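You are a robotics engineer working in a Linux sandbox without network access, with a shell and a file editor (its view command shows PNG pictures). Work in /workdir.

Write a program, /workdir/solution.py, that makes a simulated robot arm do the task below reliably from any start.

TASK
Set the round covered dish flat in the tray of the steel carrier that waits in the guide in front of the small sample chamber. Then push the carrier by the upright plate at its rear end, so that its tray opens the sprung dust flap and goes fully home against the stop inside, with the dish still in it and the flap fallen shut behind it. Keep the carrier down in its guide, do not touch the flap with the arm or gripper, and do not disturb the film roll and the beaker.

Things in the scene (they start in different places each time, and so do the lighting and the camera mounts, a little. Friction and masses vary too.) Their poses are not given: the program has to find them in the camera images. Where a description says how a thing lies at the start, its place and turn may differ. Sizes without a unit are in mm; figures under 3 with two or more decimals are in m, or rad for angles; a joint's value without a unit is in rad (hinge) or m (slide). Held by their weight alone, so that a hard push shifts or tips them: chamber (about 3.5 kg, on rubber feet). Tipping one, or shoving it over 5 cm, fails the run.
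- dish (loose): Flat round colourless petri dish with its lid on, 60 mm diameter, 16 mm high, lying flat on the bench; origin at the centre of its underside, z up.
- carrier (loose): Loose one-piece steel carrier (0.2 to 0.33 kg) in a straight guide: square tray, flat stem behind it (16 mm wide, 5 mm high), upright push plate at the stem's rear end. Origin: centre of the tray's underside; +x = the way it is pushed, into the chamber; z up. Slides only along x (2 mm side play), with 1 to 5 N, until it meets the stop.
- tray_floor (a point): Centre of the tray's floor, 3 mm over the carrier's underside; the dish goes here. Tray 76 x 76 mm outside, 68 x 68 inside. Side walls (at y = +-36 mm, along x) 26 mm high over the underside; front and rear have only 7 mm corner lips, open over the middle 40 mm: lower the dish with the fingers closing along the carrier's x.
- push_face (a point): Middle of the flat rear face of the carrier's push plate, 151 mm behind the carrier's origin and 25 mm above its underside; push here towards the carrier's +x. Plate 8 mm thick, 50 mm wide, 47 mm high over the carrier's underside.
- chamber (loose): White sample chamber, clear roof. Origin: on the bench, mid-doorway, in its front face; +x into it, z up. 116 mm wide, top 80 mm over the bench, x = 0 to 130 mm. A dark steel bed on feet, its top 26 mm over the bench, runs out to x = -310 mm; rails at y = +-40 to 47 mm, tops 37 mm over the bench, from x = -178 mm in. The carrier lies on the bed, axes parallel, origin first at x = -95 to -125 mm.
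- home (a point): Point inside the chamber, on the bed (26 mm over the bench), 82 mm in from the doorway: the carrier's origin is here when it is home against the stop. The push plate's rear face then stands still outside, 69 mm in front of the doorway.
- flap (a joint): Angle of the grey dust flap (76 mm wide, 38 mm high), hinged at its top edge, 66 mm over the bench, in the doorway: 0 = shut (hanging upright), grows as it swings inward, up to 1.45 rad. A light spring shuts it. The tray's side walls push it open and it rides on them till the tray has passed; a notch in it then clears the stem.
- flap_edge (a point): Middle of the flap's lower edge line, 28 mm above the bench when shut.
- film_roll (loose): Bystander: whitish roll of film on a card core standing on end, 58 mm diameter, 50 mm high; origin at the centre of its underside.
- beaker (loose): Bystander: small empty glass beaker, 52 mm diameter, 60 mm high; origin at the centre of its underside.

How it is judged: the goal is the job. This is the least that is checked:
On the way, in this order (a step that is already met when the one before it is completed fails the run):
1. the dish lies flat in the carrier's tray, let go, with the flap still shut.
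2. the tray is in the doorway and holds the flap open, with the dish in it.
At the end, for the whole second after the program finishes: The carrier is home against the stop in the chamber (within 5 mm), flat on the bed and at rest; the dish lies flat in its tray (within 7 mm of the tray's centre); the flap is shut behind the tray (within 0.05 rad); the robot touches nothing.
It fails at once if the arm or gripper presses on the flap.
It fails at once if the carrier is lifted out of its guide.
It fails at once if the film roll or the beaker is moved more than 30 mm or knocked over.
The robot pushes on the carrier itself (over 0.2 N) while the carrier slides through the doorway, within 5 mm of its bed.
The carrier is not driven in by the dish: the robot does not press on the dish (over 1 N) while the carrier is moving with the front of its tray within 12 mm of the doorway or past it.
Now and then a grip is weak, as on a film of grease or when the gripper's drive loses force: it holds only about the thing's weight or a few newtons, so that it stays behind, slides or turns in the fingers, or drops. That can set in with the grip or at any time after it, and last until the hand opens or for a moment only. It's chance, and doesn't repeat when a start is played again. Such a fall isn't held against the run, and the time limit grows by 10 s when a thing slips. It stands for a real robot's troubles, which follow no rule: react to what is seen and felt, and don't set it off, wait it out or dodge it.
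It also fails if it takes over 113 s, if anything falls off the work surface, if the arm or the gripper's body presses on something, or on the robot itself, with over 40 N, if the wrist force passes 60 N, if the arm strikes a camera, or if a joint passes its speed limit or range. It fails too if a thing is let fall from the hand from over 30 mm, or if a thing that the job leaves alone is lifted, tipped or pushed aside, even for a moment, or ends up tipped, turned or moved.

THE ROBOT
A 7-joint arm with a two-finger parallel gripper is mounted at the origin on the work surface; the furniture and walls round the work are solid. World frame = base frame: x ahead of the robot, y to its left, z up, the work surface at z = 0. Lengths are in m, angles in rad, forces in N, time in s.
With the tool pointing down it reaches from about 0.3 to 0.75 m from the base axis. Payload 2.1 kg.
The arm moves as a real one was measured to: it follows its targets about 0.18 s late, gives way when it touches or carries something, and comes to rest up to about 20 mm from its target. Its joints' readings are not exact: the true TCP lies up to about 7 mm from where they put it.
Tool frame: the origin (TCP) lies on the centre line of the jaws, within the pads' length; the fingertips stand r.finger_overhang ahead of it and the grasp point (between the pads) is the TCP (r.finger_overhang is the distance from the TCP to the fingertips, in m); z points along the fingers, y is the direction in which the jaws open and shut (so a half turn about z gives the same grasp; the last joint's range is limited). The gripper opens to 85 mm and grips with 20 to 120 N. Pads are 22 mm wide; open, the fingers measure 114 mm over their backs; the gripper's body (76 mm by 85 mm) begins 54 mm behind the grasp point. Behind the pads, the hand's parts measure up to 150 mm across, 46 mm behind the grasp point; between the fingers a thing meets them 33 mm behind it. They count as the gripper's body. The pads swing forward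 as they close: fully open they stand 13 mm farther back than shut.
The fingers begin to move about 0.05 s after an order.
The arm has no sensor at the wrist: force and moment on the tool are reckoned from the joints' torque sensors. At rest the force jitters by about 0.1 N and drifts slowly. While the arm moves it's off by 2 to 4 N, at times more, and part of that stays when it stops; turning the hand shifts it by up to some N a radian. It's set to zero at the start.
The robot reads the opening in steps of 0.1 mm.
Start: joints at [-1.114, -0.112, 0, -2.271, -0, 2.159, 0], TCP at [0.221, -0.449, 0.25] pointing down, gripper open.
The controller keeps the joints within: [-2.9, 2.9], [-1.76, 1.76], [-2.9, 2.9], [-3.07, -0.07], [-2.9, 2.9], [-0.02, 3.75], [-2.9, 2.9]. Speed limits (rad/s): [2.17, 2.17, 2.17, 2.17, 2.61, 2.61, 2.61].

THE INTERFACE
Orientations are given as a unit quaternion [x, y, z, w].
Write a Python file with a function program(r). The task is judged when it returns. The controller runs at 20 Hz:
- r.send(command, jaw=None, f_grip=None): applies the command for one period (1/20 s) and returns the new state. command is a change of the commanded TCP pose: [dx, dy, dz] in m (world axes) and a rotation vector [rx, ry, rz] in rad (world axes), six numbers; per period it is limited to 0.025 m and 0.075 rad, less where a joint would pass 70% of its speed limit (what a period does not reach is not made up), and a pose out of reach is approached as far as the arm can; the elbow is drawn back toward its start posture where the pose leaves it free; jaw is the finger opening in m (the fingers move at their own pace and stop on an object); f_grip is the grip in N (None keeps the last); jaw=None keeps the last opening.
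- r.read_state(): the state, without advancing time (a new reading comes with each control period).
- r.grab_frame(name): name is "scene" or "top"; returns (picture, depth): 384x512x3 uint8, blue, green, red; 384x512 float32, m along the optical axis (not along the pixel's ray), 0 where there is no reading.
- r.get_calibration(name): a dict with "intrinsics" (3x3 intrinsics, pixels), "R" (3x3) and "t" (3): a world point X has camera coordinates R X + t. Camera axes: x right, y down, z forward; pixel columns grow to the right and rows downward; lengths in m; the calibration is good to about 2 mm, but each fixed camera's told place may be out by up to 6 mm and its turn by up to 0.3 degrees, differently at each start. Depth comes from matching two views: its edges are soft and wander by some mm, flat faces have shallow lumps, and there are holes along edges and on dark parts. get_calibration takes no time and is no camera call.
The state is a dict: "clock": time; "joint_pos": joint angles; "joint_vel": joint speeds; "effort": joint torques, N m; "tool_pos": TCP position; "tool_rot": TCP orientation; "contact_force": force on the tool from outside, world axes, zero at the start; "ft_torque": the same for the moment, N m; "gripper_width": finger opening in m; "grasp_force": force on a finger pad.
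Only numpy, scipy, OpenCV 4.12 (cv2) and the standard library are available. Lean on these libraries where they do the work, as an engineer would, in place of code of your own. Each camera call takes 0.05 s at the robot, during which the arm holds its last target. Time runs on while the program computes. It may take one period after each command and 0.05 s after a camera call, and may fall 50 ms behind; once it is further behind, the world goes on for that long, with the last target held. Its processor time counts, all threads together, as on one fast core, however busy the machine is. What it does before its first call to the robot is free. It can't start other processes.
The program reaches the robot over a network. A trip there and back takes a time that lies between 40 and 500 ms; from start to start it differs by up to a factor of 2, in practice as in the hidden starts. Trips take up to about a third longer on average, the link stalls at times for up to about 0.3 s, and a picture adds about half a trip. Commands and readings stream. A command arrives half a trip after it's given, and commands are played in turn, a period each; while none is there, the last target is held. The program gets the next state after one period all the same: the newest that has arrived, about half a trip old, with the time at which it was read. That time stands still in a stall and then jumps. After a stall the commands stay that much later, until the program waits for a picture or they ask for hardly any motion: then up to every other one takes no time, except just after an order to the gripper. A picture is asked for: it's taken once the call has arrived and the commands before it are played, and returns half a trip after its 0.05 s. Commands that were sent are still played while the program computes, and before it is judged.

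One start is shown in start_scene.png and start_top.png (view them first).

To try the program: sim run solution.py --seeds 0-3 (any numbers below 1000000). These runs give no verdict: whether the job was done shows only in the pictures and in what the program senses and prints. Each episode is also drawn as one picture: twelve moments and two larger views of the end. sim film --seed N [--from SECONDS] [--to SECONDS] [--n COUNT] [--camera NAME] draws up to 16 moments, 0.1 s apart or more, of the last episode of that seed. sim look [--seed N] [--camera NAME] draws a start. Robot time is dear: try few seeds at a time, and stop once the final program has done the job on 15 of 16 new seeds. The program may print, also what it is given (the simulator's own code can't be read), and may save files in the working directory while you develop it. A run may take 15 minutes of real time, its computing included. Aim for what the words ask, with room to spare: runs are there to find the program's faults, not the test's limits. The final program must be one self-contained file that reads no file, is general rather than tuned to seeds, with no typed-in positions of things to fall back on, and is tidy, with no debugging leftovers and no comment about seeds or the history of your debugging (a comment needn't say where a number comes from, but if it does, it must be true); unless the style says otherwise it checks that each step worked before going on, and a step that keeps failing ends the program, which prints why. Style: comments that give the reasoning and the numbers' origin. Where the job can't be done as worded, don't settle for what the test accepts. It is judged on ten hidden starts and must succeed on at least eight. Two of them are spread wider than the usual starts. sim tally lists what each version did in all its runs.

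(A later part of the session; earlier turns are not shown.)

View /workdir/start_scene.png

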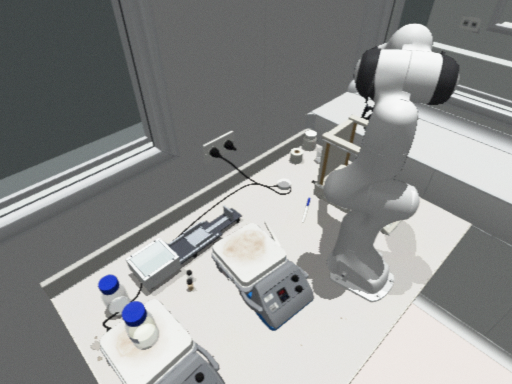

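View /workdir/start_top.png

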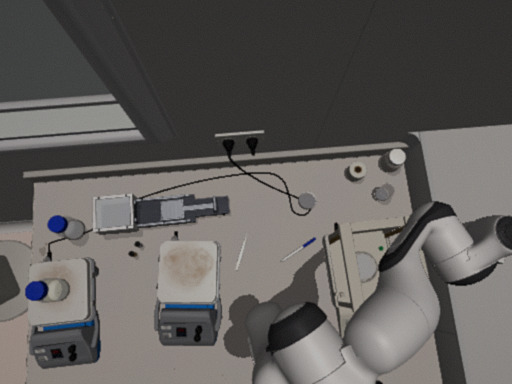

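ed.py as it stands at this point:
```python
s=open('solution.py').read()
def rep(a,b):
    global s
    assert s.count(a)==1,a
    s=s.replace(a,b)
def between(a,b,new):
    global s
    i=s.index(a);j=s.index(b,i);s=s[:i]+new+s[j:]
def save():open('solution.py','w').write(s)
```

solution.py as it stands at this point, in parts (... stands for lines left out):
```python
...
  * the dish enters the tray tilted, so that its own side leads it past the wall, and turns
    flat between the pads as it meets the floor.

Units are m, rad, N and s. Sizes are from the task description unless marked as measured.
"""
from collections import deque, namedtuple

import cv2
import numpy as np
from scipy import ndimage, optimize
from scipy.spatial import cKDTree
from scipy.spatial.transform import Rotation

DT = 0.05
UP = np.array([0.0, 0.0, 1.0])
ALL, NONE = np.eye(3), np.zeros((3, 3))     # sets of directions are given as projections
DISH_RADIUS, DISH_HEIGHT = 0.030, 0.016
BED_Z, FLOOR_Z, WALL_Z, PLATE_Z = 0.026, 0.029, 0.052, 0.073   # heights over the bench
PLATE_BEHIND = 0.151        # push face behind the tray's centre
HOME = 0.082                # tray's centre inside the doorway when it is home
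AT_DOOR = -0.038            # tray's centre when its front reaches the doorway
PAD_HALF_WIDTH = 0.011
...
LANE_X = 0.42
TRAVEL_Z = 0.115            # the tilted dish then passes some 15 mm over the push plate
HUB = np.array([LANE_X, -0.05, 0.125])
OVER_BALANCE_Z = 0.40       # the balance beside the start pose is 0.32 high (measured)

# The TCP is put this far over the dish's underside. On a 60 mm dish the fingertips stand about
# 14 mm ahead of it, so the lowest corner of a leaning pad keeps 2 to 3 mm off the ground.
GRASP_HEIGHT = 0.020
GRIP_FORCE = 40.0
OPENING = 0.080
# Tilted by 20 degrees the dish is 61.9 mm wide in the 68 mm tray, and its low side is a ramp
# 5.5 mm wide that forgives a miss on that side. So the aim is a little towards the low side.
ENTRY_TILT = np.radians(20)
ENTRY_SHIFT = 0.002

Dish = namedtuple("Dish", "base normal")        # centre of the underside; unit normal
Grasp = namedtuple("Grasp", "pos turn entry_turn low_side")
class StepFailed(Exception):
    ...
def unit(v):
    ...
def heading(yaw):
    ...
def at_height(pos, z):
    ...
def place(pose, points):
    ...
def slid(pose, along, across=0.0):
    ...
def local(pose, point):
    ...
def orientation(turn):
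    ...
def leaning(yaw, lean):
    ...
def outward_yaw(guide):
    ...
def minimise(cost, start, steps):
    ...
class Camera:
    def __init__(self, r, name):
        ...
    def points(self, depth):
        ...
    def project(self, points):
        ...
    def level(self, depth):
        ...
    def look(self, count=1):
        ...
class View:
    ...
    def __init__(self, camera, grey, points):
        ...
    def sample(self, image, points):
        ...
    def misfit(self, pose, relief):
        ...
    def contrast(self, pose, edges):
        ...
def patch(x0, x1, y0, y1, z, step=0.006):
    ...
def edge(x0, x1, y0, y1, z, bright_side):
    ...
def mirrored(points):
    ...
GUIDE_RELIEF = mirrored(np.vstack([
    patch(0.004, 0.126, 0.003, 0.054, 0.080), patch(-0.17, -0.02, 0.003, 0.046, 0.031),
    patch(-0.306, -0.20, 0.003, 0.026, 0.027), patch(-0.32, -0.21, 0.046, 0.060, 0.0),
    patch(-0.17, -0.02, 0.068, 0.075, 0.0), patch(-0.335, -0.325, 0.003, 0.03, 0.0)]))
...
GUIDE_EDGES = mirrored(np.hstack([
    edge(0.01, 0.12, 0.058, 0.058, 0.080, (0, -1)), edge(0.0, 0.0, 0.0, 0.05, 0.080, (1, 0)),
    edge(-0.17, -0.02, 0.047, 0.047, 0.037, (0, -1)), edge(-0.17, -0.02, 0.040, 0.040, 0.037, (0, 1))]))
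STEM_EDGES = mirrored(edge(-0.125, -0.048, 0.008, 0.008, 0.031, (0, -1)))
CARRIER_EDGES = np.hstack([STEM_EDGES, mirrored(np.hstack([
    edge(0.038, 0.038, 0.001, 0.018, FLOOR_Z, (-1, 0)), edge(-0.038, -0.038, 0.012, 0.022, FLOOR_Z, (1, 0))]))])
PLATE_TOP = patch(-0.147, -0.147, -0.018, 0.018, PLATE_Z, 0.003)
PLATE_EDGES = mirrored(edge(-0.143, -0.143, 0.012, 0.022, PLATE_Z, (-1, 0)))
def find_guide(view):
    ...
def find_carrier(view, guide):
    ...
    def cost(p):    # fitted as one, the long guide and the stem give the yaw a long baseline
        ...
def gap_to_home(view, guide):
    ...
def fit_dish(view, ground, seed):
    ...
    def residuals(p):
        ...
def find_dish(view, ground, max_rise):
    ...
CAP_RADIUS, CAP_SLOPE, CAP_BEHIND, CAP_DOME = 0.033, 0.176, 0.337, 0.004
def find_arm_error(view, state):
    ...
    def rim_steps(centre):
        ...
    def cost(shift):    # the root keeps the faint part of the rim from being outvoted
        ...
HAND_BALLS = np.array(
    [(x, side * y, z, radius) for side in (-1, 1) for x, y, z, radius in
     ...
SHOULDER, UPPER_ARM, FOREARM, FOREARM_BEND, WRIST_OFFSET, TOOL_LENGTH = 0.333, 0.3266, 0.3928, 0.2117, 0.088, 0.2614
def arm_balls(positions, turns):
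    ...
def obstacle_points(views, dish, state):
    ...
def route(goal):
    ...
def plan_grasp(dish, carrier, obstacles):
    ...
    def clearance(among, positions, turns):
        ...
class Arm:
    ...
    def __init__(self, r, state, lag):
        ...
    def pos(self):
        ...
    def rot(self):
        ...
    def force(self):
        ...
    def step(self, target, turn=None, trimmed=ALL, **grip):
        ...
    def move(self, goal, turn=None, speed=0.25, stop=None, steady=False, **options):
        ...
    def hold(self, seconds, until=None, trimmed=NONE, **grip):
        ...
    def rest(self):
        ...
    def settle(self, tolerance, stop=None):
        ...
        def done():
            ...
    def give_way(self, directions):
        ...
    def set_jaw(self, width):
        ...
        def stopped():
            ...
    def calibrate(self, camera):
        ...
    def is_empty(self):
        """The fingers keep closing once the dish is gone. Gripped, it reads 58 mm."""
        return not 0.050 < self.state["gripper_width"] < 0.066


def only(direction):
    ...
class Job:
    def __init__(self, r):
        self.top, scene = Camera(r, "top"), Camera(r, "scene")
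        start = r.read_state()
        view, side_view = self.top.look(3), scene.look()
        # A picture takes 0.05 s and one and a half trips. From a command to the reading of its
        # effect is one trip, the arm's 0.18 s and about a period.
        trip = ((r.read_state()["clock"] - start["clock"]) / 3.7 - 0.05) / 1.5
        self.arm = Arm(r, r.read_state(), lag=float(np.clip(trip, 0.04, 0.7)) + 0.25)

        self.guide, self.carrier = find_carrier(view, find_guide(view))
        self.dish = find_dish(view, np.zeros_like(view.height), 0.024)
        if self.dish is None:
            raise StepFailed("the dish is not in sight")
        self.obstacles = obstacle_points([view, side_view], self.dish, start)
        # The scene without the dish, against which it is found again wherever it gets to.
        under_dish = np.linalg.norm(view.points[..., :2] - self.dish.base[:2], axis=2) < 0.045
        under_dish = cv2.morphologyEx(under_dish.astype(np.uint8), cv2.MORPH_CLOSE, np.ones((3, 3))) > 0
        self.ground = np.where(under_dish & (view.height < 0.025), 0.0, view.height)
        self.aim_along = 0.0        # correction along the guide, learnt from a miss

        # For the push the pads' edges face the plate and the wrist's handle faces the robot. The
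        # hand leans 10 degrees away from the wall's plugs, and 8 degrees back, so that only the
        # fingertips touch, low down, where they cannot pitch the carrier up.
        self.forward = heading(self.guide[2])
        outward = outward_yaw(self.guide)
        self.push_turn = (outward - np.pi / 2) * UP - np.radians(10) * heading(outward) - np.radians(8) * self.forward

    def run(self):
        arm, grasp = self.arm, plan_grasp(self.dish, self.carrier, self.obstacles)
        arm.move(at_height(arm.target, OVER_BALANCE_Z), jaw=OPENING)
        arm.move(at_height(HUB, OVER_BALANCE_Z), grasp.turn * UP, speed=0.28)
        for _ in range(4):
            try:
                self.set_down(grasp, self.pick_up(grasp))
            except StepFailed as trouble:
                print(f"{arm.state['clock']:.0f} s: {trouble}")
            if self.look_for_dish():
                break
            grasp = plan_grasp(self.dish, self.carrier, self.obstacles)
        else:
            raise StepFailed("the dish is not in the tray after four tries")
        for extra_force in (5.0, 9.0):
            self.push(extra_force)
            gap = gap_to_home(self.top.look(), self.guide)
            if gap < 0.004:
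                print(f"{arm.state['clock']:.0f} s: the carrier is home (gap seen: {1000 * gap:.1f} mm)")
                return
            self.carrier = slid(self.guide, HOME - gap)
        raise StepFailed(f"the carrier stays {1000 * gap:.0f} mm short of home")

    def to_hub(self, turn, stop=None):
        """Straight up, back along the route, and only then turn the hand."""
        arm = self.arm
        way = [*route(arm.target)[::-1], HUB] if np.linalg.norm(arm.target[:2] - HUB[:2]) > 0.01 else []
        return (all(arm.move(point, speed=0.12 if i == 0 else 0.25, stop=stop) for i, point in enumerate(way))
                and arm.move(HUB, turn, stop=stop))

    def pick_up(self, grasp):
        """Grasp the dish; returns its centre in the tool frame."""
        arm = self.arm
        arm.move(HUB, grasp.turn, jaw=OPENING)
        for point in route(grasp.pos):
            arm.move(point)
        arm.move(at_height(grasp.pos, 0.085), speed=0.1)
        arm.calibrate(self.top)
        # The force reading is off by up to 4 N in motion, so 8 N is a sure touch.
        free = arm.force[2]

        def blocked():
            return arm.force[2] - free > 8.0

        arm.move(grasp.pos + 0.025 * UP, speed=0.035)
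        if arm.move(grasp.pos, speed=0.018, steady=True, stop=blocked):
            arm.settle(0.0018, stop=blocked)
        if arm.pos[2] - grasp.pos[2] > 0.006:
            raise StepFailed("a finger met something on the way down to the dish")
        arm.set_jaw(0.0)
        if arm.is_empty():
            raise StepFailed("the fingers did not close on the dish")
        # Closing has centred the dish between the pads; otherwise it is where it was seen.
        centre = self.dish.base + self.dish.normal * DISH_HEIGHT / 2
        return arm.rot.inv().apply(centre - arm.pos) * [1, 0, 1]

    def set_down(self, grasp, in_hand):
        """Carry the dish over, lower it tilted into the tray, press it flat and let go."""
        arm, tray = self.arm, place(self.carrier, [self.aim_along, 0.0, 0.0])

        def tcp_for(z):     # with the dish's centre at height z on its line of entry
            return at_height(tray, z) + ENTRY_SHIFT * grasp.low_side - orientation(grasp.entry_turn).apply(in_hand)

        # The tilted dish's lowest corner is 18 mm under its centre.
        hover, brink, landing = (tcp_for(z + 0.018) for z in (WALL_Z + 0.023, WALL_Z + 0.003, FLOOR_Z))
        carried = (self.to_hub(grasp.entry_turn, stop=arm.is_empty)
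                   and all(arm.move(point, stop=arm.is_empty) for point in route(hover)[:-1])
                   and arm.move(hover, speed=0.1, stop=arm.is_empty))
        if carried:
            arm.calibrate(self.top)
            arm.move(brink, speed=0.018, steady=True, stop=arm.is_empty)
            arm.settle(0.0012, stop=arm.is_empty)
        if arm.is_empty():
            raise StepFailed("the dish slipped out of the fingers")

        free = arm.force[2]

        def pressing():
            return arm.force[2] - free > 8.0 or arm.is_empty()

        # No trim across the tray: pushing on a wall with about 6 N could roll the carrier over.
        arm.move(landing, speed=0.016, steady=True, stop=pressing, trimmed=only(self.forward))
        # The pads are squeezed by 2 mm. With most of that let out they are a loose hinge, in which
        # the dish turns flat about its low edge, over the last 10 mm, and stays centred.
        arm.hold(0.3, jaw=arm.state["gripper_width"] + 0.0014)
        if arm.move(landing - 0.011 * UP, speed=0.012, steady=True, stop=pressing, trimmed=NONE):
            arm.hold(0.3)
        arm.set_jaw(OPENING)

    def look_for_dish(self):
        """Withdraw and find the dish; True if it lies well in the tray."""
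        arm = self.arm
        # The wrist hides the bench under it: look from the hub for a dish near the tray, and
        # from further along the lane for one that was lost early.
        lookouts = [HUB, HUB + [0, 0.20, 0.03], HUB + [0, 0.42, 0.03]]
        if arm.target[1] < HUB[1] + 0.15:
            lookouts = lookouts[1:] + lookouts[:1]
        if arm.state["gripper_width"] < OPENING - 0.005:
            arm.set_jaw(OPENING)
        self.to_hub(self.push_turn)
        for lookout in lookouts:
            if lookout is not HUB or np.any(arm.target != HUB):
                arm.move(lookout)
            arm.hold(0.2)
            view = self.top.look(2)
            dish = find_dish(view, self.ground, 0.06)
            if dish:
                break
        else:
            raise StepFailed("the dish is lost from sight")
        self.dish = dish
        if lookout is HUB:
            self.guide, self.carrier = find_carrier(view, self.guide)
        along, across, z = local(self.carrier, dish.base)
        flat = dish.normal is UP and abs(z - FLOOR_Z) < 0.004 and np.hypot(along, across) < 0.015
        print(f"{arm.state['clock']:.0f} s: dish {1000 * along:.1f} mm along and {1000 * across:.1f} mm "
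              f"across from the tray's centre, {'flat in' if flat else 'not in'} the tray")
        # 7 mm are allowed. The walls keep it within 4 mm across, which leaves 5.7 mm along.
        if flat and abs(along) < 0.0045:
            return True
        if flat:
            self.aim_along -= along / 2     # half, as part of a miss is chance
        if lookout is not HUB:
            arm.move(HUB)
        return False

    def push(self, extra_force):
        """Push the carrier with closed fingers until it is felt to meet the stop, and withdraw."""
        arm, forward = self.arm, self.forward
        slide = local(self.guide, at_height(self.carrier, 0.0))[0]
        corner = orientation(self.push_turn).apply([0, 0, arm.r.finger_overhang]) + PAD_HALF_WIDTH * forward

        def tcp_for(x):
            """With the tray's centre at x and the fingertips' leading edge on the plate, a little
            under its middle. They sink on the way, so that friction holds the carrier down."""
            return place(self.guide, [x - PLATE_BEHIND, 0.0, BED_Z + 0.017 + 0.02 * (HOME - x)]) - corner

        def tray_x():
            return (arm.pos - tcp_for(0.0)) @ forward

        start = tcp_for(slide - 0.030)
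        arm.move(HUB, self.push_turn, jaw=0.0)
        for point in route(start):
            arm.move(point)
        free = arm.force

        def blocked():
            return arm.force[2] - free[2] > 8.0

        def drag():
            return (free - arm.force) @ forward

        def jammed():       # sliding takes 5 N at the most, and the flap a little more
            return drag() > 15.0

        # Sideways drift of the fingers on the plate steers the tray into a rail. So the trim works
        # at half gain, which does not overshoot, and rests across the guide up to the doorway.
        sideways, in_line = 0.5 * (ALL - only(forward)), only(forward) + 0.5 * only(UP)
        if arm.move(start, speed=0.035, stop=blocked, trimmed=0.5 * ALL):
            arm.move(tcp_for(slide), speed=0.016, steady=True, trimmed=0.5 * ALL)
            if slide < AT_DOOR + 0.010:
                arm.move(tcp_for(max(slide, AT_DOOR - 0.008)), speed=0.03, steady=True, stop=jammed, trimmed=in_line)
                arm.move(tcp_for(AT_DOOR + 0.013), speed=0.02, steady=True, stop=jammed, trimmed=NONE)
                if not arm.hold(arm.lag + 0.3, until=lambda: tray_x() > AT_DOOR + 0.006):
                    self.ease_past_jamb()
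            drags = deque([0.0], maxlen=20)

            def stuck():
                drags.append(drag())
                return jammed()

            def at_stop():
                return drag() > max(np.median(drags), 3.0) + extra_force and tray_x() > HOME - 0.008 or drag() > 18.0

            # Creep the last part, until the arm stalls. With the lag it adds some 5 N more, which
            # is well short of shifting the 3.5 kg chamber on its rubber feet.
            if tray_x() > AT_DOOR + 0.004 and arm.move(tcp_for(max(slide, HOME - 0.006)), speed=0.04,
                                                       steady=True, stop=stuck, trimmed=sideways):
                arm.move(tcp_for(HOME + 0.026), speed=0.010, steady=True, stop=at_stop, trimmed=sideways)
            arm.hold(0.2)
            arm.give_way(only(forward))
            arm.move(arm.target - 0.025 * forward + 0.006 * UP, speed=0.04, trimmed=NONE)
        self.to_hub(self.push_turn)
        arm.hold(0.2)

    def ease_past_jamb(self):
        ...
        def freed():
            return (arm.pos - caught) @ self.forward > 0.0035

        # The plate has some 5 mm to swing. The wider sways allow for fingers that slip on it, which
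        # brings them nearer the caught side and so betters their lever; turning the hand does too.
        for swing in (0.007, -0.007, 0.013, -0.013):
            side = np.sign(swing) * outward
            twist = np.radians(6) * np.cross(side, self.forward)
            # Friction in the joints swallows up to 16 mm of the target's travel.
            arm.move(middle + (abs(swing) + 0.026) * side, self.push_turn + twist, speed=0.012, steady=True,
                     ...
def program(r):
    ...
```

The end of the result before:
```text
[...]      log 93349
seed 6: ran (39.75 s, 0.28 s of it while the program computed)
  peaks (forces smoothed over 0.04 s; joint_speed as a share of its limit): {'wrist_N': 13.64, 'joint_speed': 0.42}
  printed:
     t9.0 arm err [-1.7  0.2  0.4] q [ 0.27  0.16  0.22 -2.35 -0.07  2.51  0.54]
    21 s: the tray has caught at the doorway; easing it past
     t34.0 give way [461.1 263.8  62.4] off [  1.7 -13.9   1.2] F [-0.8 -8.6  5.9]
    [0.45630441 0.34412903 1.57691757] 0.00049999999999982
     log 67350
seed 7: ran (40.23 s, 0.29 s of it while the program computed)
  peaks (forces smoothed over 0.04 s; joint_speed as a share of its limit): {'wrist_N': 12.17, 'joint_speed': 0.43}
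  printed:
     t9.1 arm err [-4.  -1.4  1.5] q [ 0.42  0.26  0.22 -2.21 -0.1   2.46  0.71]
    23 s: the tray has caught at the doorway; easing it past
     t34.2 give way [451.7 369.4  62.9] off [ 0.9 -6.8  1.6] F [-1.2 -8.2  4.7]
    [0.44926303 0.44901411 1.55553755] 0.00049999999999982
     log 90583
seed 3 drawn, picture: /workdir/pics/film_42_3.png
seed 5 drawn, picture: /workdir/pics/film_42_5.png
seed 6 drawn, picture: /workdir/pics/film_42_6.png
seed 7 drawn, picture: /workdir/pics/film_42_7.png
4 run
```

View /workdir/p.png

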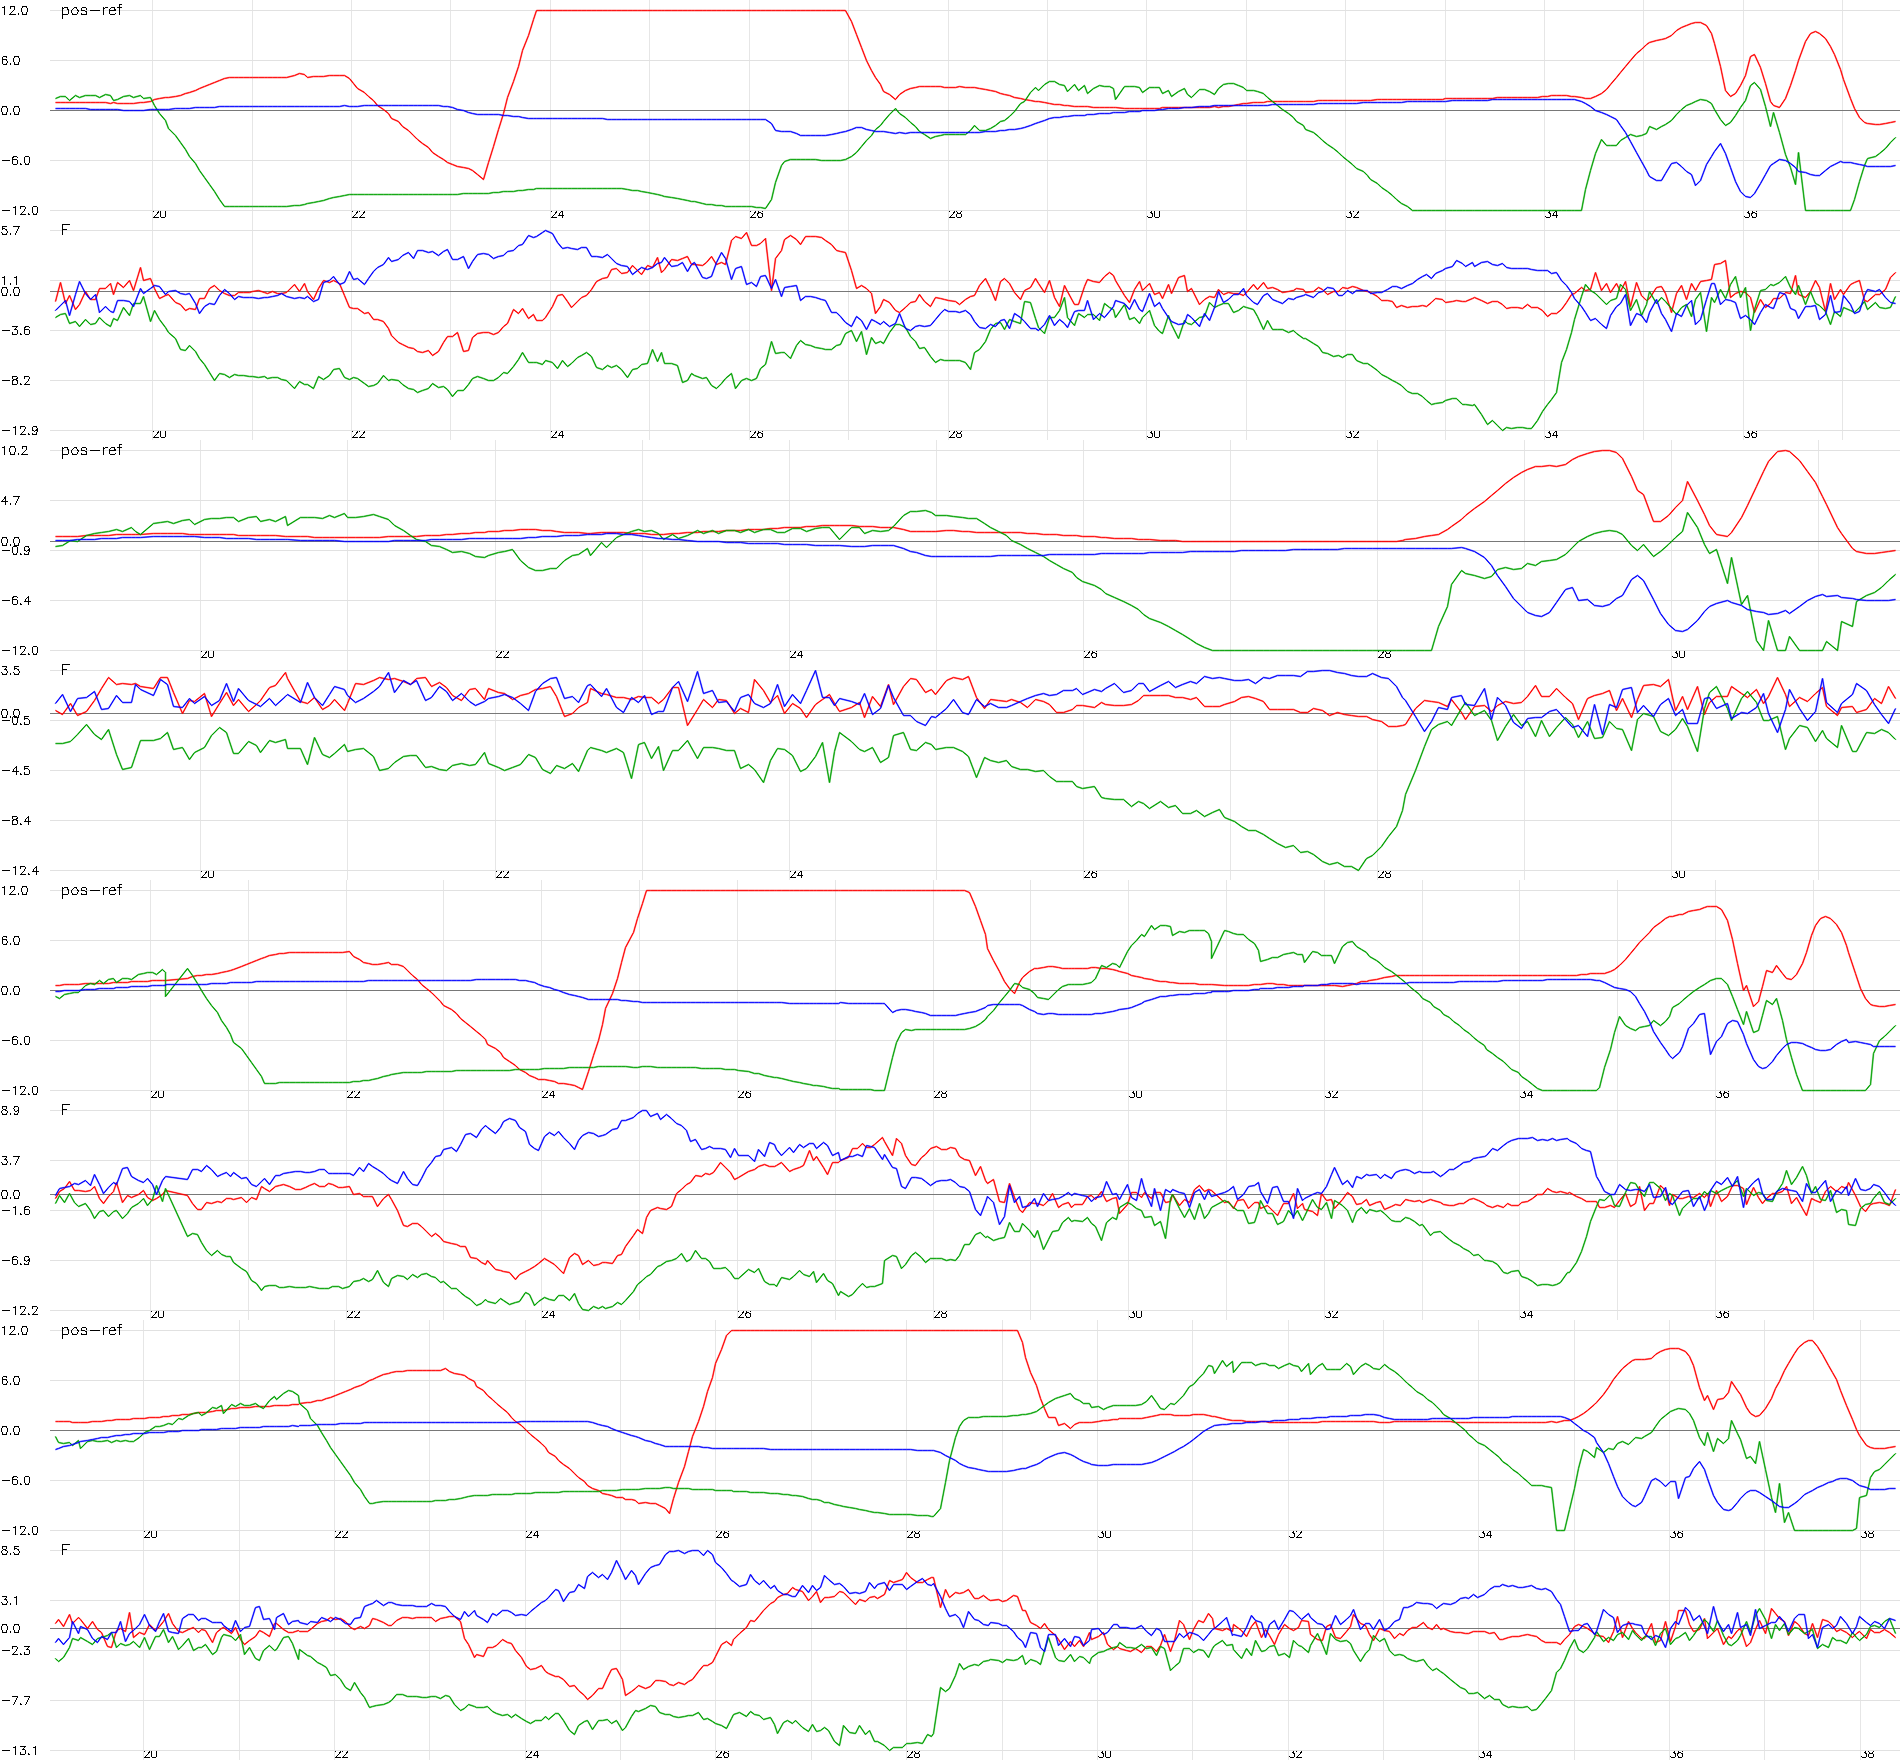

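```bash
cd /workdir; python3 - <<'E'
from ed import *
rep('''        """The fingers keep closing once the dish is gone. Gripped, it reads 58 mm."""
        return not 0.050 < self.state["gripper_width"] < 0.066''','''        """The fingers keep closing once the dish is gone. However it may have turned, a dish
        that is still held keeps them 16 mm apart, and must not be dropped."""
        return self.state["gripper_width"] < 0.012''')
rep('''        if arm.is_empty():
            raise StepFailed("the fingers did not close on the dish")''','''        if abs(arm.state["gripper_width"] - 2 * DISH_RADIUS) > 0.006:
            raise StepFailed("the fingers did not close across the dish")''')
rep('abs(swing) + 0.026','abs(swing) + 0.030')
rep("Friction in the joints swallows up to 16 mm of the target's travel.","Joint friction and the arm's give swallow up to 30 mm of the target's travel (measured).")
rep('''        # at half gain, which does not overshoot, and rests across the guide up to the doorway.
        sideways, in_line = 0.5 * (ALL - only(forward)), only(forward) + 0.5 * only(UP)
''','''        # at half gain, which does not overshoot, and rests across the guide up to the doorway. It
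        # never works upward on the plate, where it would lift the carrier's tail.
        sideways = 0.5 * only(np.cross(UP, forward))
''')
rep('trimmed=in_line','trimmed=only(forward)')
rep('gap < 0.004','gap < 0.003')
rep('''        if lookout is HUB:
            self.guide''','''        if lookout is HUB and np.linalg.norm(dish.base[:2] - self.carrier[:2]) < 0.02:
            self.guide''')
rep('''        if flat and abs(along) < 0.0045:
            return True
''','''        # Setting it again takes 28 s and the push up to 30 s, so late in the run that has to do.
        if flat and abs(along) < (0.0045 if arm.state["clock"] < TIME_LIMIT - 58 else 0.0057):
            return True
''')
rep('DT = 0.05\n','DT = 0.05\nTIME_LIMIT = 113.0\n')
save()
E
cat > drop.py <<'E'

_s2=Arm.step;_d=dict(n=0,t=None)
def step(self,*a,**k):
    st=self.state;mode=int(abs(self.r.get_calibration('top')['t'][0])*1e7)%100000
    z,y=self.pos[2],self.pos[1]
    cond={18579:z>.022,93349:y>0.0,67350:y>.16,90583:y>.33 and z<.095}[mode]
    if _d['n']==0 and st['grasp_force']>30 and cond:_d['n']=1;print(' DROP',st['clock'],self.pos.round(3))
    if 0<_d['n']<12:
        k['jaw']=.066 if _d['n']<9 else 0.0;_d['n']+=1
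    _s2(self,*a,**k)
Arm.step=step
E
cat solution.py shim.py drop.py > ex4.py; sim run ex4.py --seeds 3,5,6,7
```

```text
seed 3: ran (67.09 s, 0.62 s of it while the program computed)
  peaks (forces smoothed over 0.04 s; joint_speed as a share of its limit): {'wrist_N': 11.56, 'joint_speed': 0.48}
  printed:
     dish [ 0.417 -0.16   0.   ] [0. 0. 1.] carrier [0.487 0.24  1.605] turn [20.  2.  6.] [0. 0. 2.]
     t8.1 arm err [ 3.  -0.8 -3. ] q [-0.36  0.23  0.05 -2.29 -0.17  2.18 -0.28]
     t11.1 jaw 0.0 pos [ 417.2 -160.3   19.9] off [-0.  -0.4 -0.1] F [-0.2 -0.6 -1.7]
     DROP 12.5167 [ 0.42  -0.162  0.025]
    14 s: the dish slipped out of the fingers
     t13.6 jaw 0.08 pos [428.  -47.8 117.8] off [ 8.   2.2 -7.2] F [-0.1  2.1 -1.5]
    18 s: dish -401.1 mm along and 79.5 mm across from the tray's centre, not in the tray
     dish [ 0.422 -0.164  0.   ] [0. 0. 1.] carrier [0.487 0.24  1.605] turn [20.  2.  6.] [0. 0. 2.]
     t23.6 arm err [ 2.5 -0.7 -2.6] q [-0.19  0.23 -0.12 -2.28 -0.12  2.17 -0.32]
     t26.8 jaw 0.0 pos [ 421.7 -163.9   19.6] off [-0.1 -0.1 -0.4] F [-0.9 -1.4 -2.1]
     t33.1 arm err [ 2.6 -0.7 -1.1] q [ 0.33  0.21  0.13 -2.29 -0.04  2.51  0.44]
     t38.2 jaw 0.08 pos [485.7 239.9  55. ] off [2.9 0.2 7.2] F [-0.8 -3.1  1. ]
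    43 s: dish 1.0 mm along and -0.2 mm across from the tray's centre, flat in the tray
    53 s: the tray has caught at the doorway; easing it past
     t61.3 give way [485.9 280.5  61.6] off [  4.1 -23.5   0.6] F [  0.9 -12.2   1.7]
    65 s: the carrier is home (gap seen: 1.5 mm)
     log 18579
seed 5: ran (75.29 s, 0.88 s of it while the program computed)
  peaks (forces smoothed over 0.04 s; joint_speed as a share of its limit): {'wrist_N': 15.43, 'joint_speed': 0.5}
  printed:
     dish [ 0.402 -0.214  0.   ] [0. 0. 1.] carrier [0.471 0.256 1.561] turn [ 19.  -7. -20.] [ 0. -0. -1.]
     t7.9 arm err [-0.1 -3.  -3.8] q [-0.52  0.26  0.05 -2.24 -0.05  2.14 -0.07]
     t10.9 jaw 0.0 pos [ 402.2 -214.4   19.5] off [ 0.3 -0.5 -0.5] F [ 0.9 -2.3  2.8]
     DROP 14.625 [0.42  0.002 0.121]
     t17.7 arm err [ 2.3 -1.7 -1.2] q [ 0.34  0.2   0.16 -2.3  -0.06  2.51  0.54]
    18 s: the dish slipped out of the fingers
     t17.8 jaw 0.08 pos [465.7 252.1 104.4] off [-3.  -5.3 -2.3] F [-0.9 -1.5 -0.8]
    23 s: dish -75.8 mm along and 94.2 mm across from the tray's centre, not in the tray
     dish [0.376 0.181 0.   ] [0. 0. 1.] carrier [0.471 0.256 1.561] turn [15.  1.  6.] [-5.  0. -1.]
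     t30.2 arm err [ 1.9 -2.  -1.8] q [ 0.31  0.11  0.1  -2.45  0.08  2.3   0.24]
     t33.3 jaw 0.0 pos [375.8 181.3  19.7] off [ 0.   0.1 -0.3] F [ 2.9 -1.8  0.1]
     t40.7 arm err [ 2.5 -1.6 -0.7] q [ 0.42  0.17  0.09 -2.38 -0.11  2.63  0.59]
     t45.9 jaw 0.08 pos [469.9 256.   55.4] off [ 3.1 -0.1  7.2] F [ 0.9 -2.4  3.1]
    51 s: dish -0.9 mm along and -3.3 mm across from the tray's centre, flat in the tray
    61 s: the tray has caught at the doorway; easing it past
     t69.4 give way [471.  299.6  59.6] off [  3.1 -11.8  -1.6] F [  0.3 -10.4   3.6]
    73 s: the carrier is home (gap seen: -0.5 mm)
     log 93349
seed 6: ran (74.53 s, 1.2 s of it while the program computed)
  peaks (forces smoothed over 0.04 s; joint_speed as a share of its limit): {'wrist_N': 11.63, 'joint_speed': 0.61}
  printed:
     dish [ 0.446 -0.254  0.   ] [0. 0. 1.] carrier [0.457 0.249 1.577] turn [ 15.  -3. -11.] [-5. -0.  0.]
     t8.2 arm err [-1.3  0.1 -1.4] q [-0.52  0.34  0.03 -2.12 -0.08  2.19 -0.22]
     t11.4 jaw 0.0 pos [ 446.6 -255.1   19.9] off [ 0.3 -0.6 -0.1] F [-3.3 -0.9  2. ]
     DROP 15.7083 [0.409 0.162 0.12 ]
     t18.3 arm err [-1.5  0.6  0.2] q [ 0.33  0.14  0.17 -2.43 -0.14  2.65  0.6 ]
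    18 s: the dish slipped out of the fingers
     t18.4 jaw 0.08 pos [448.4 244.8 104.4] off [-3.6 -5.1 -1.6] F [-4.   0.6 -0.5]
    24 s: dish -94.4 mm along and -12.3 mm across from the tray's centre, not in the tray
     dish [0.47  0.155 0.031] [0. 0. 1.] carrier [0.457 0.249 1.577] turn [  1. -20.  92.] [0. 0. 0.]
     t32.1 arm err [-2.3 -0.2 -1.3] q [ 0.15  0.16  0.07 -2.45  0.63  2.57 -1.9 ]
     t34.6 jaw 0.0 pos [470.7 155.3  51. ] off [ 0.9  0.2 -0.1] F [-3.3 -2.7  0.1]
     t43.1 arm err [-2.1  0.4  0.3] q [ 0.34  0.2   0.15 -2.32 -0.05  2.52  0.51]
     t48.5 jaw 0.08 pos [467.8 250.2  56.8] off [3.9 0.8 8.8] F [-4.6  1.8  5.6]
    54 s: dish 3.7 mm along and 4.8 mm across from the tray's centre, flat in the tray
     t68.5 give way [455.7 264.2  61.6] off [  2.2 -23.3   0.6] F [ 0.8 -8.8  4.1]
    73 s: the carrier is home (gap seen: 0.5 mm)
     log 67350
seed 7: ran (51.32 s, 0.43 s of it while the program computed)
  peaks (forces smoothed over 0.04 s; joint_speed as a share of its limit): {'wrist_N': 10.93, 'joint_speed': 0.48}
  printed:
     dish [ 0.409 -0.119  0.   ] [0. 0. 1.] carrier [0.447 0.334 1.556] turn [20. -1. -3.] [ 0. -0. -1.]
     t8.4 arm err [-3.5 -2.6  0.4] q [-0.33  0.19  0.08 -2.34 -0.09  2.17 -0.12]
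     t11.4 jaw 0.0 pos [ 409.7 -119.6   21.5] off [ 0.4 -0.5  1.5] F [ 0.8 -1.2  0.3]
     t18.5 arm err [-3.9 -1.3  1.3] q [ 0.49  0.28  0.15 -2.21 -0.08  2.49  0.7 ]
     DROP 19.7167 [0.44  0.332 0.094]
     t21.2 jaw 0.08 pos [443.4 334.4  84.1] off [0.5 0.6 1.6] F [-2.6 -0.1  2.1]
    27 s: dish -1.6 mm along and -3.7 mm across from the tray's centre, flat in the tray
    37 s: the tray has caught at the doorway; easing it past
     t45.1 give way [448.6 369.8  60.6] off [  3.5 -18.8  -0.5] F [-0.3 -9.4  2.1]
    49 s: the carrier is home (gap seen: 0.5 mm)
     log 90583
seed 3 drawn, picture: /workdir/pics/film_46_3.png
seed 5 drawn, picture: /workdir/pics/film_46_5.png
seed 6 drawn, picture: /workdir/pics/film_46_6.png
seed 7 drawn, picture: /workdir/pics/film_46_7.png
4 run
```

```bash
cd /workdir; python3 - <<'E'
from ed import *
rep('import cv2\n','')
rep('''        under_dish = np.linalg.norm(view.points[..., :2] - self.dish.base[:2], axis=2) < 0.045
        under_dish = cv2.morphologyEx(under_dish.astype(np.uint8), cv2.MORPH_CLOSE, np.ones((3, 3))) > 0
''','''        under_dish = ndimage.binary_closing(np.linalg.norm(view.points - self.dish.base, axis=2) < 0.047)
''')
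between('    def to_hub','    def pick_up','''    def to_hub(self, turn, speed=0.25, stop=None):
        """Straight up, back along the route, and only then turn the hand. False if stopped."""
        arm = self.arm
        if np.linalg.norm(arm.target[:2] - HUB[:2]) > 0.01:
            above, *way = *route(arm.target)[::-1], HUB
            if not (arm.move(above, speed=0.12, stop=stop)
                    and all(arm.move(point, speed=speed, stop=stop) for point in way)):
                return False
        return arm.move(HUB, turn, stop=stop)

''')
rep('self.to_hub(grasp.entry_turn, stop=arm.is_empty)','self.to_hub(grasp.entry_turn, CARRY_SPEED, stop=arm.is_empty)')
rep('all(arm.move(point, stop=arm.is_empty) for','all(arm.move(point, speed=CARRY_SPEED, stop=arm.is_empty) for')
rep('GRIP_FORCE = 40.0\n','GRIP_FORCE = 40.0\nCARRY_SPEED = 0.16          # slow enough that a dish that slips out is not thrown far\n')
rep('+ 0.0014)','+ 0.0015)')
rep('''            if lookout is not HUB or np.any(arm.target != HUB):
''','''            if not np.allclose(arm.target, lookout):
''')
save()
E
sed -n '/^# -* motion/,$p' solution.py
```

```text
# -------------------------------------------------------------------------------------- motion

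class Arm:
    """Moves the TCP in the top camera's coordinates."""

    def __init__(self, r, state, lag):
        self.r, self.state, self.lag = r, state, lag
        self.error = np.zeros(3)        # seen position less read position
        self.trim = np.zeros(3)         # added to the target against friction and sag
        self.target, self.sent = np.array(state["tool_pos"]), np.array(state["tool_pos"])
        tool_x = Rotation.from_quat(state["tool_rot"]).apply([1, 0, 0])
        self.turn = np.arctan2(tool_x[1], tool_x[0]) * UP
        self.recent = deque([self.target], maxlen=round(lag / DT) + 1)

    @property
    def pos(self):
        return self.state["tool_pos"] + self.error

    @property
    def rot(self):
        return Rotation.from_quat(self.state["tool_rot"])

    @property
    def force(self):
        return np.array(self.state["contact_force"])

    def step(self, target, turn=None, trimmed=ALL, **grip):
        """One period. Friction leaves the arm up to 10 mm off, so while it moves slowly the
        error against the target of one lag ago is integrated, in the directions trimmed."""
        turn = self.turn if turn is None else turn
        self.recent.append(target)
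        if np.linalg.norm(np.diff(self.recent, axis=0), axis=1).max() < 0.06 * DT:
            # A loop that is all delay is stable up to a gain of 1.57 / lag.
            self.trim += 0.7 / self.lag * DT * trimmed @ (self.recent[0] - self.pos)
            self.trim = np.clip(self.trim, -0.02, 0.02)
        shift = target - self.error + self.trim - self.sent
        shift *= 0.023 / max(np.linalg.norm(shift), 0.023)     # the controller drops what is over 25 mm
        rotation = (orientation(turn) * orientation(self.turn).inv()).as_rotvec()
        self.state = self.r.send([*shift, *rotation], **grip)
        self.target, self.turn, self.sent = target, turn, self.sent + shift

    def move(self, goal, turn=None, speed=0.25, stop=None, steady=False, **options):
        """Go straight to goal, easing in and out unless steady. False if stop() cut it short."""
        start, start_turn = self.target, self.turn
        turn = start_turn if turn is None else turn
        # A mean 0.8 rad/s peaks at 1.26, under the controller's 1.5 rad/s.
        seconds = max(np.linalg.norm(goal - start) / speed, np.linalg.norm(turn - start_turn) / 0.8,
                      DT if steady else 0.5)
        for share in np.linspace(0, 1, int(np.ceil(seconds / DT)) + 1)[1:]:
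            share = share if steady else 0.5 - 0.5 * np.cos(np.pi * share)
            if speed > 0.1:     # the trim belongs to one place and direction of motion
                self.trim *= 0.9
            self.step(start + share * (goal - start), start_turn + share * (turn - start_turn), **options)
            if stop and stop():
                return False
        return True

    def hold(self, seconds, until=None, trimmed=NONE, **grip):
        """Keep the target for a time; True if until() ended the wait."""
        for _ in range(round(seconds / DT)):
            self.step(self.target, trimmed=trimmed, **grip)
            if until and until():
                return True
        return False

    def rest(self):
        """Wait until the commands are played and the arm has stopped."""
        self.hold(self.lag)
        self.hold(1.0, until=lambda: np.abs(self.state["joint_vel"]).max() < 0.03)

    def settle(self, tolerance, stop=None):
        """Trim until the arm has been at its target for a few periods, for 2.5 s at the most."""
        misses = deque([np.inf] * 4, maxlen=4)

        def done():
            misses.append(np.linalg.norm(self.pos - self.target))
            return max(misses) < tolerance or (stop and stop())

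        self.hold(2.5, until=done, trimmed=ALL)

    def give_way(self, directions):
        """Stop pressing in the given directions: aim where the arm actually is."""
        here, trim = self.target + directions @ (self.pos - self.target), directions @ self.trim
        self.trim, self.target = self.trim - trim, self.target + trim
        self.move(here, speed=0.06, steady=True, trimmed=NONE)

    def set_jaw(self, width):
        """Order the fingers and wait until they have stopped."""
        self.hold(self.lag + 0.1, jaw=width, f_grip=GRIP_FORCE)
        widths = deque([np.inf] * 4, maxlen=4)

        def stopped():
            widths.append(self.state["gripper_width"])
            return np.ptp(widths) < 0.0003 and (abs(widths[-1] - width) < 0.003 or self.state["grasp_force"] > 0)

        self.hold(1.0, until=stopped)

    def calibrate(self, camera):
        """Measure the arm's error here. If the cap is hidden, the last measurement stands."""
        self.rest()
        view = camera.look()
        self.hold(2 * DT)
        error = find_arm_error(view, self.state)
        if error is None:
            print("the wrist's cap is hidden; keeping the last calibration")
            return
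        self.target = self.target + error - self.error
        self.recent.extend([self.target] * self.recent.maxlen)
        self.error = error

    def is_empty(self):
        """The fingers keep closing once the dish is gone. However it may have turned, a dish
        that is still held keeps them 16 mm apart, and must not be dropped."""
        return self.state["gripper_width"] < 0.012


def only(direction):
    return np.outer(direction, direction)


# ------------------------------------------------------------------------------------- the job

class Job:
    def __init__(self, r):
        self.top, scene = Camera(r, "top"), Camera(r, "scene")
        start = r.read_state()
        view, side_view = self.top.look(3), scene.look()
        # A picture takes 0.05 s and one and a half trips. From a command to the reading of its
        # effect is one trip, the arm's 0.18 s and about a period.
        trip = ((r.read_state()["clock"] - start["clock"]) / 3.7 - 0.05) / 1.5
        self.arm = Arm(r, r.read_state(), lag=float(np.clip(trip, 0.04, 0.7)) + 0.25)

        self.guide, self.carrier = find_carrier(view, find_guide(view))
        self.dish = find_dish(view, np.zeros_like(view.height), 0.024)
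        if self.dish is None:
            raise StepFailed("the dish is not in sight")
        self.obstacles = obstacle_points([view, side_view], self.dish, start)
        # The scene without the dish, against which it is found again wherever it gets to.
        under_dish = ndimage.binary_closing(np.linalg.norm(view.points - self.dish.base, axis=2) < 0.047)
        self.ground = np.where(under_dish & (view.height < 0.025), 0.0, view.height)
        self.aim_along = 0.0        # correction along the guide, learnt from a miss

        # For the push the pads' edges face the plate and the wrist's handle faces the robot. The
        # hand leans 10 degrees away from the wall's plugs, and 8 degrees back, so that only the
        # fingertips touch, low down, where they cannot pitch the carrier up.
        self.forward = heading(self.guide[2])
        outward = outward_yaw(self.guide)
        self.push_turn = (outward - np.pi / 2) * UP - np.radians(10) * heading(outward) - np.radians(8) * self.forward

    def run(self):
        arm, grasp = self.arm, plan_grasp(self.dish, self.carrier, self.obstacles)
        arm.move(at_height(arm.target, OVER_BALANCE_Z), jaw=OPENING)
        arm.move(at_height(HUB, OVER_BALANCE_Z), grasp.turn * UP, speed=0.28)
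        for _ in range(4):
            try:
                self.set_down(grasp, self.pick_up(grasp))
            except StepFailed as trouble:
                print(f"{arm.state['clock']:.0f} s: {trouble}")
            if self.look_for_dish():
                break
            grasp = plan_grasp(self.dish, self.carrier, self.obstacles)
        else:
            raise StepFailed("the dish is not in the tray after four tries")
        for extra_force in (5.0, 9.0):
            self.push(extra_force)
            gap = gap_to_home(self.top.look(), self.guide)
            if gap < 0.003:
                print(f"{arm.state['clock']:.0f} s: the carrier is home (gap seen: {1000 * gap:.1f} mm)")
                return
            self.carrier = slid(self.guide, HOME - gap)
        raise StepFailed(f"the carrier stays {1000 * gap:.0f} mm short of home")

    def to_hub(self, turn, speed=0.25, stop=None):
        """Straight up, back along the route, and only then turn the hand. False if stopped."""
        arm = self.arm
        if np.linalg.norm(arm.target[:2] - HUB[:2]) > 0.01:
            above, *way = *route(arm.target)[::-1], HUB
            if not (arm.move(above, speed=0.12, stop=stop)
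                    and all(arm.move(point, speed=speed, stop=stop) for point in way)):
                return False
        return arm.move(HUB, turn, stop=stop)

    def pick_up(self, grasp):
        """Grasp the dish; returns its centre in the tool frame."""
        arm = self.arm
        arm.move(HUB, grasp.turn, jaw=OPENING)
        for point in route(grasp.pos):
            arm.move(point)
        arm.move(at_height(grasp.pos, 0.085), speed=0.1)
        arm.calibrate(self.top)
        # The force reading is off by up to 4 N in motion, so 8 N is a sure touch.
        free = arm.force[2]

        def blocked():
            return arm.force[2] - free > 8.0

        arm.move(grasp.pos + 0.025 * UP, speed=0.035)
        if arm.move(grasp.pos, speed=0.018, steady=True, stop=blocked):
            arm.settle(0.0018, stop=blocked)
        if arm.pos[2] - grasp.pos[2] > 0.006:
            raise StepFailed("a finger met something on the way down to the dish")
        arm.set_jaw(0.0)
        if abs(arm.state["gripper_width"] - 2 * DISH_RADIUS) > 0.006:
            raise StepFailed("the fingers did not close across the dish")
        # Closing has centred the dish between the pads; otherwise it is where it was seen.
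        centre = self.dish.base + self.dish.normal * DISH_HEIGHT / 2
        return arm.rot.inv().apply(centre - arm.pos) * [1, 0, 1]

    def set_down(self, grasp, in_hand):
        """Carry the dish over, lower it tilted into the tray, press it flat and let go."""
        arm, tray = self.arm, place(self.carrier, [self.aim_along, 0.0, 0.0])

        def tcp_for(z):     # with the dish's centre at height z on its line of entry
            return at_height(tray, z) + ENTRY_SHIFT * grasp.low_side - orientation(grasp.entry_turn).apply(in_hand)

        # The tilted dish's lowest corner is 18 mm under its centre.
        hover, brink, landing = (tcp_for(z + 0.018) for z in (WALL_Z + 0.023, WALL_Z + 0.003, FLOOR_Z))
        carried = (self.to_hub(grasp.entry_turn, CARRY_SPEED, stop=arm.is_empty)
                   and all(arm.move(point, speed=CARRY_SPEED, stop=arm.is_empty) for point in route(hover)[:-1])
                   and arm.move(hover, speed=0.1, stop=arm.is_empty))
        if carried:
            arm.calibrate(self.top)
            arm.move(brink, speed=0.018, steady=True, stop=arm.is_empty)
            arm.settle(0.0012, stop=arm.is_empty)
        if arm.is_empty():
            raise StepFailed("the dish slipped out of the fingers")

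        free = arm.force[2]

        def pressing():
            return arm.force[2] - free > 8.0 or arm.is_empty()

        # No trim across the tray: pushing on a wall with about 6 N could roll the carrier over.
        arm.move(landing, speed=0.016, steady=True, stop=pressing, trimmed=only(self.forward))
        # The pads are squeezed by 2 mm. With most of that let out they are a loose hinge, in which
        # the dish turns flat about its low edge, over the last 10 mm, and stays centred.
        arm.hold(0.3, jaw=arm.state["gripper_width"] + 0.0015)
        if arm.move(landing - 0.011 * UP, speed=0.012, steady=True, stop=pressing, trimmed=NONE):
            arm.hold(0.3)
        arm.set_jaw(OPENING)

    def look_for_dish(self):
        """Withdraw and find the dish; True if it lies well in the tray."""
        arm = self.arm
        # The wrist hides the bench under it: look from the hub for a dish near the tray, and
        # from further along the lane for one that was lost early.
        lookouts = [HUB, HUB + [0, 0.20, 0.03], HUB + [0, 0.42, 0.03]]
        if arm.target[1] < HUB[1] + 0.15:
            lookouts = lookouts[1:] + lookouts[:1]
        if arm.state["gripper_width"] < OPENING - 0.005:
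            arm.set_jaw(OPENING)
        self.to_hub(self.push_turn)
        for lookout in lookouts:
            if not np.allclose(arm.target, lookout):
                arm.move(lookout)
            arm.hold(0.2)
            view = self.top.look(2)
            dish = find_dish(view, self.ground, 0.06)
            if dish:
                break
        else:
            raise StepFailed("the dish is lost from sight")
        self.dish = dish
        if lookout is HUB and np.linalg.norm(dish.base[:2] - self.carrier[:2]) < 0.02:
            self.guide, self.carrier = find_carrier(view, self.guide)
        along, across, z = local(self.carrier, dish.base)
        flat = dish.normal is UP and abs(z - FLOOR_Z) < 0.004 and np.hypot(along, across) < 0.015
        print(f"{arm.state['clock']:.0f} s: dish {1000 * along:.1f} mm along and {1000 * across:.1f} mm "
              f"across from the tray's centre, {'flat in' if flat else 'not in'} the tray")
        # 7 mm are allowed. The walls keep it within 4 mm across, which leaves 5.7 mm along.
        # Setting it again takes 28 s and the push up to 30 s, so late in the run that has to do.
        if flat and abs(along) < (0.0045 if arm.state["clock"] < TIME_LIMIT - 58 else 0.0057):
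            return True
        if flat:
            self.aim_along -= along / 2     # half, as part of a miss is chance
        if lookout is not HUB:
            arm.move(HUB)
        return False

    def push(self, extra_force):
        """Push the carrier with closed fingers until it is felt to meet the stop, and withdraw."""
        arm, forward = self.arm, self.forward
        slide = local(self.guide, at_height(self.carrier, 0.0))[0]
        corner = orientation(self.push_turn).apply([0, 0, arm.r.finger_overhang]) + PAD_HALF_WIDTH * forward

        def tcp_for(x):
            """With the tray's centre at x and the fingertips' leading edge on the plate, a little
            under its middle. They sink on the way, so that friction holds the carrier down."""
            return place(self.guide, [x - PLATE_BEHIND, 0.0, BED_Z + 0.017 + 0.02 * (HOME - x)]) - corner

        def tray_x():
            return (arm.pos - tcp_for(0.0)) @ forward

        start = tcp_for(slide - 0.030)
        arm.move(HUB, self.push_turn, jaw=0.0)
        for point in route(start):
            arm.move(point)
        free = arm.force

        def blocked():
            return arm.force[2] - free[2] > 8.0

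        def drag():
            return (free - arm.force) @ forward

        def jammed():       # sliding takes 5 N at the most, and the flap a little more
            return drag() > 15.0

        # Sideways drift of the fingers on the plate steers the tray into a rail. So the trim works
        # at half gain, which does not overshoot, and rests across the guide up to the doorway. It
        # never works upward on the plate, where it would lift the carrier's tail.
        sideways = 0.5 * only(np.cross(UP, forward))
        if arm.move(start, speed=0.035, stop=blocked, trimmed=0.5 * ALL):
            arm.move(tcp_for(slide), speed=0.016, steady=True, trimmed=0.5 * ALL)
            if slide < AT_DOOR + 0.010:
                arm.move(tcp_for(max(slide, AT_DOOR - 0.008)), speed=0.03, steady=True, stop=jammed, trimmed=only(forward))
                arm.move(tcp_for(AT_DOOR + 0.013), speed=0.02, steady=True, stop=jammed, trimmed=NONE)
                if not arm.hold(arm.lag + 0.3, until=lambda: tray_x() > AT_DOOR + 0.006):
                    self.ease_past_jamb()
            drags = deque([0.0], maxlen=20)

            def stuck():
                drags.append(drag())
                return jammed()

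            def at_stop():
                return drag() > max(np.median(drags), 3.0) + extra_force and tray_x() > HOME - 0.008 or drag() > 18.0

            # Creep the last part, until the arm stalls. With the lag it adds some 5 N more, which
            # is well short of shifting the 3.5 kg chamber on its rubber feet.
            if tray_x() > AT_DOOR + 0.004 and arm.move(tcp_for(max(slide, HOME - 0.006)), speed=0.04,
                                                       steady=True, stop=stuck, trimmed=sideways):
                arm.move(tcp_for(HOME + 0.026), speed=0.010, steady=True, stop=at_stop, trimmed=sideways)
            arm.hold(0.2)
            arm.give_way(only(forward))
            arm.move(arm.target - 0.025 * forward + 0.006 * UP, speed=0.04, trimmed=NONE)
        self.to_hub(self.push_turn)
        arm.hold(0.2)

    def ease_past_jamb(self):
        """Free a tray that stalls at the doorway, without pushing harder.

        A tray that is about 1 mm or more off the middle catches a jamb with its front corner.
        Dragging the plate towards that side swings the corner clear, and the push that is kept up
        then slips it in. The side cannot be felt reliably, so both are tried in turn.
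        """
        arm, middle, caught = self.arm, self.arm.target, self.arm.pos
        print(f"{arm.state['clock']:.0f} s: the tray has caught at the doorway; easing it past")
        outward = heading(outward_yaw(self.guide))

        def freed():
            return (arm.pos - caught) @ self.forward > 0.0035

        # The plate has some 5 mm to swing. The wider sways allow for fingers that slip on it, which
        # brings them nearer the caught side and so betters their lever; turning the hand does too.
        for swing in (0.007, -0.007, 0.013, -0.013):
            side = np.sign(swing) * outward
            twist = np.radians(6) * np.cross(side, self.forward)
            # Joint friction and the arm's give swallow up to 30 mm of the target's travel (measured).
            arm.move(middle + (abs(swing) + 0.030) * side, self.push_turn + twist, speed=0.012, steady=True,
                     trimmed=NONE, stop=lambda: freed() or (arm.pos - caught) @ side > abs(swing))
            arm.move(middle, self.push_turn, speed=0.04, steady=True, trimmed=NONE)
            if freed():
                break
        arm.move(middle + 0.006 * self.forward, speed=0.02, steady=True, trimmed=NONE)
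        arm.hold(arm.lag)


def program(r):
    try:
        Job(r).run()
    except StepFailed as trouble:
        print(f"Stopped: {trouble}")
```

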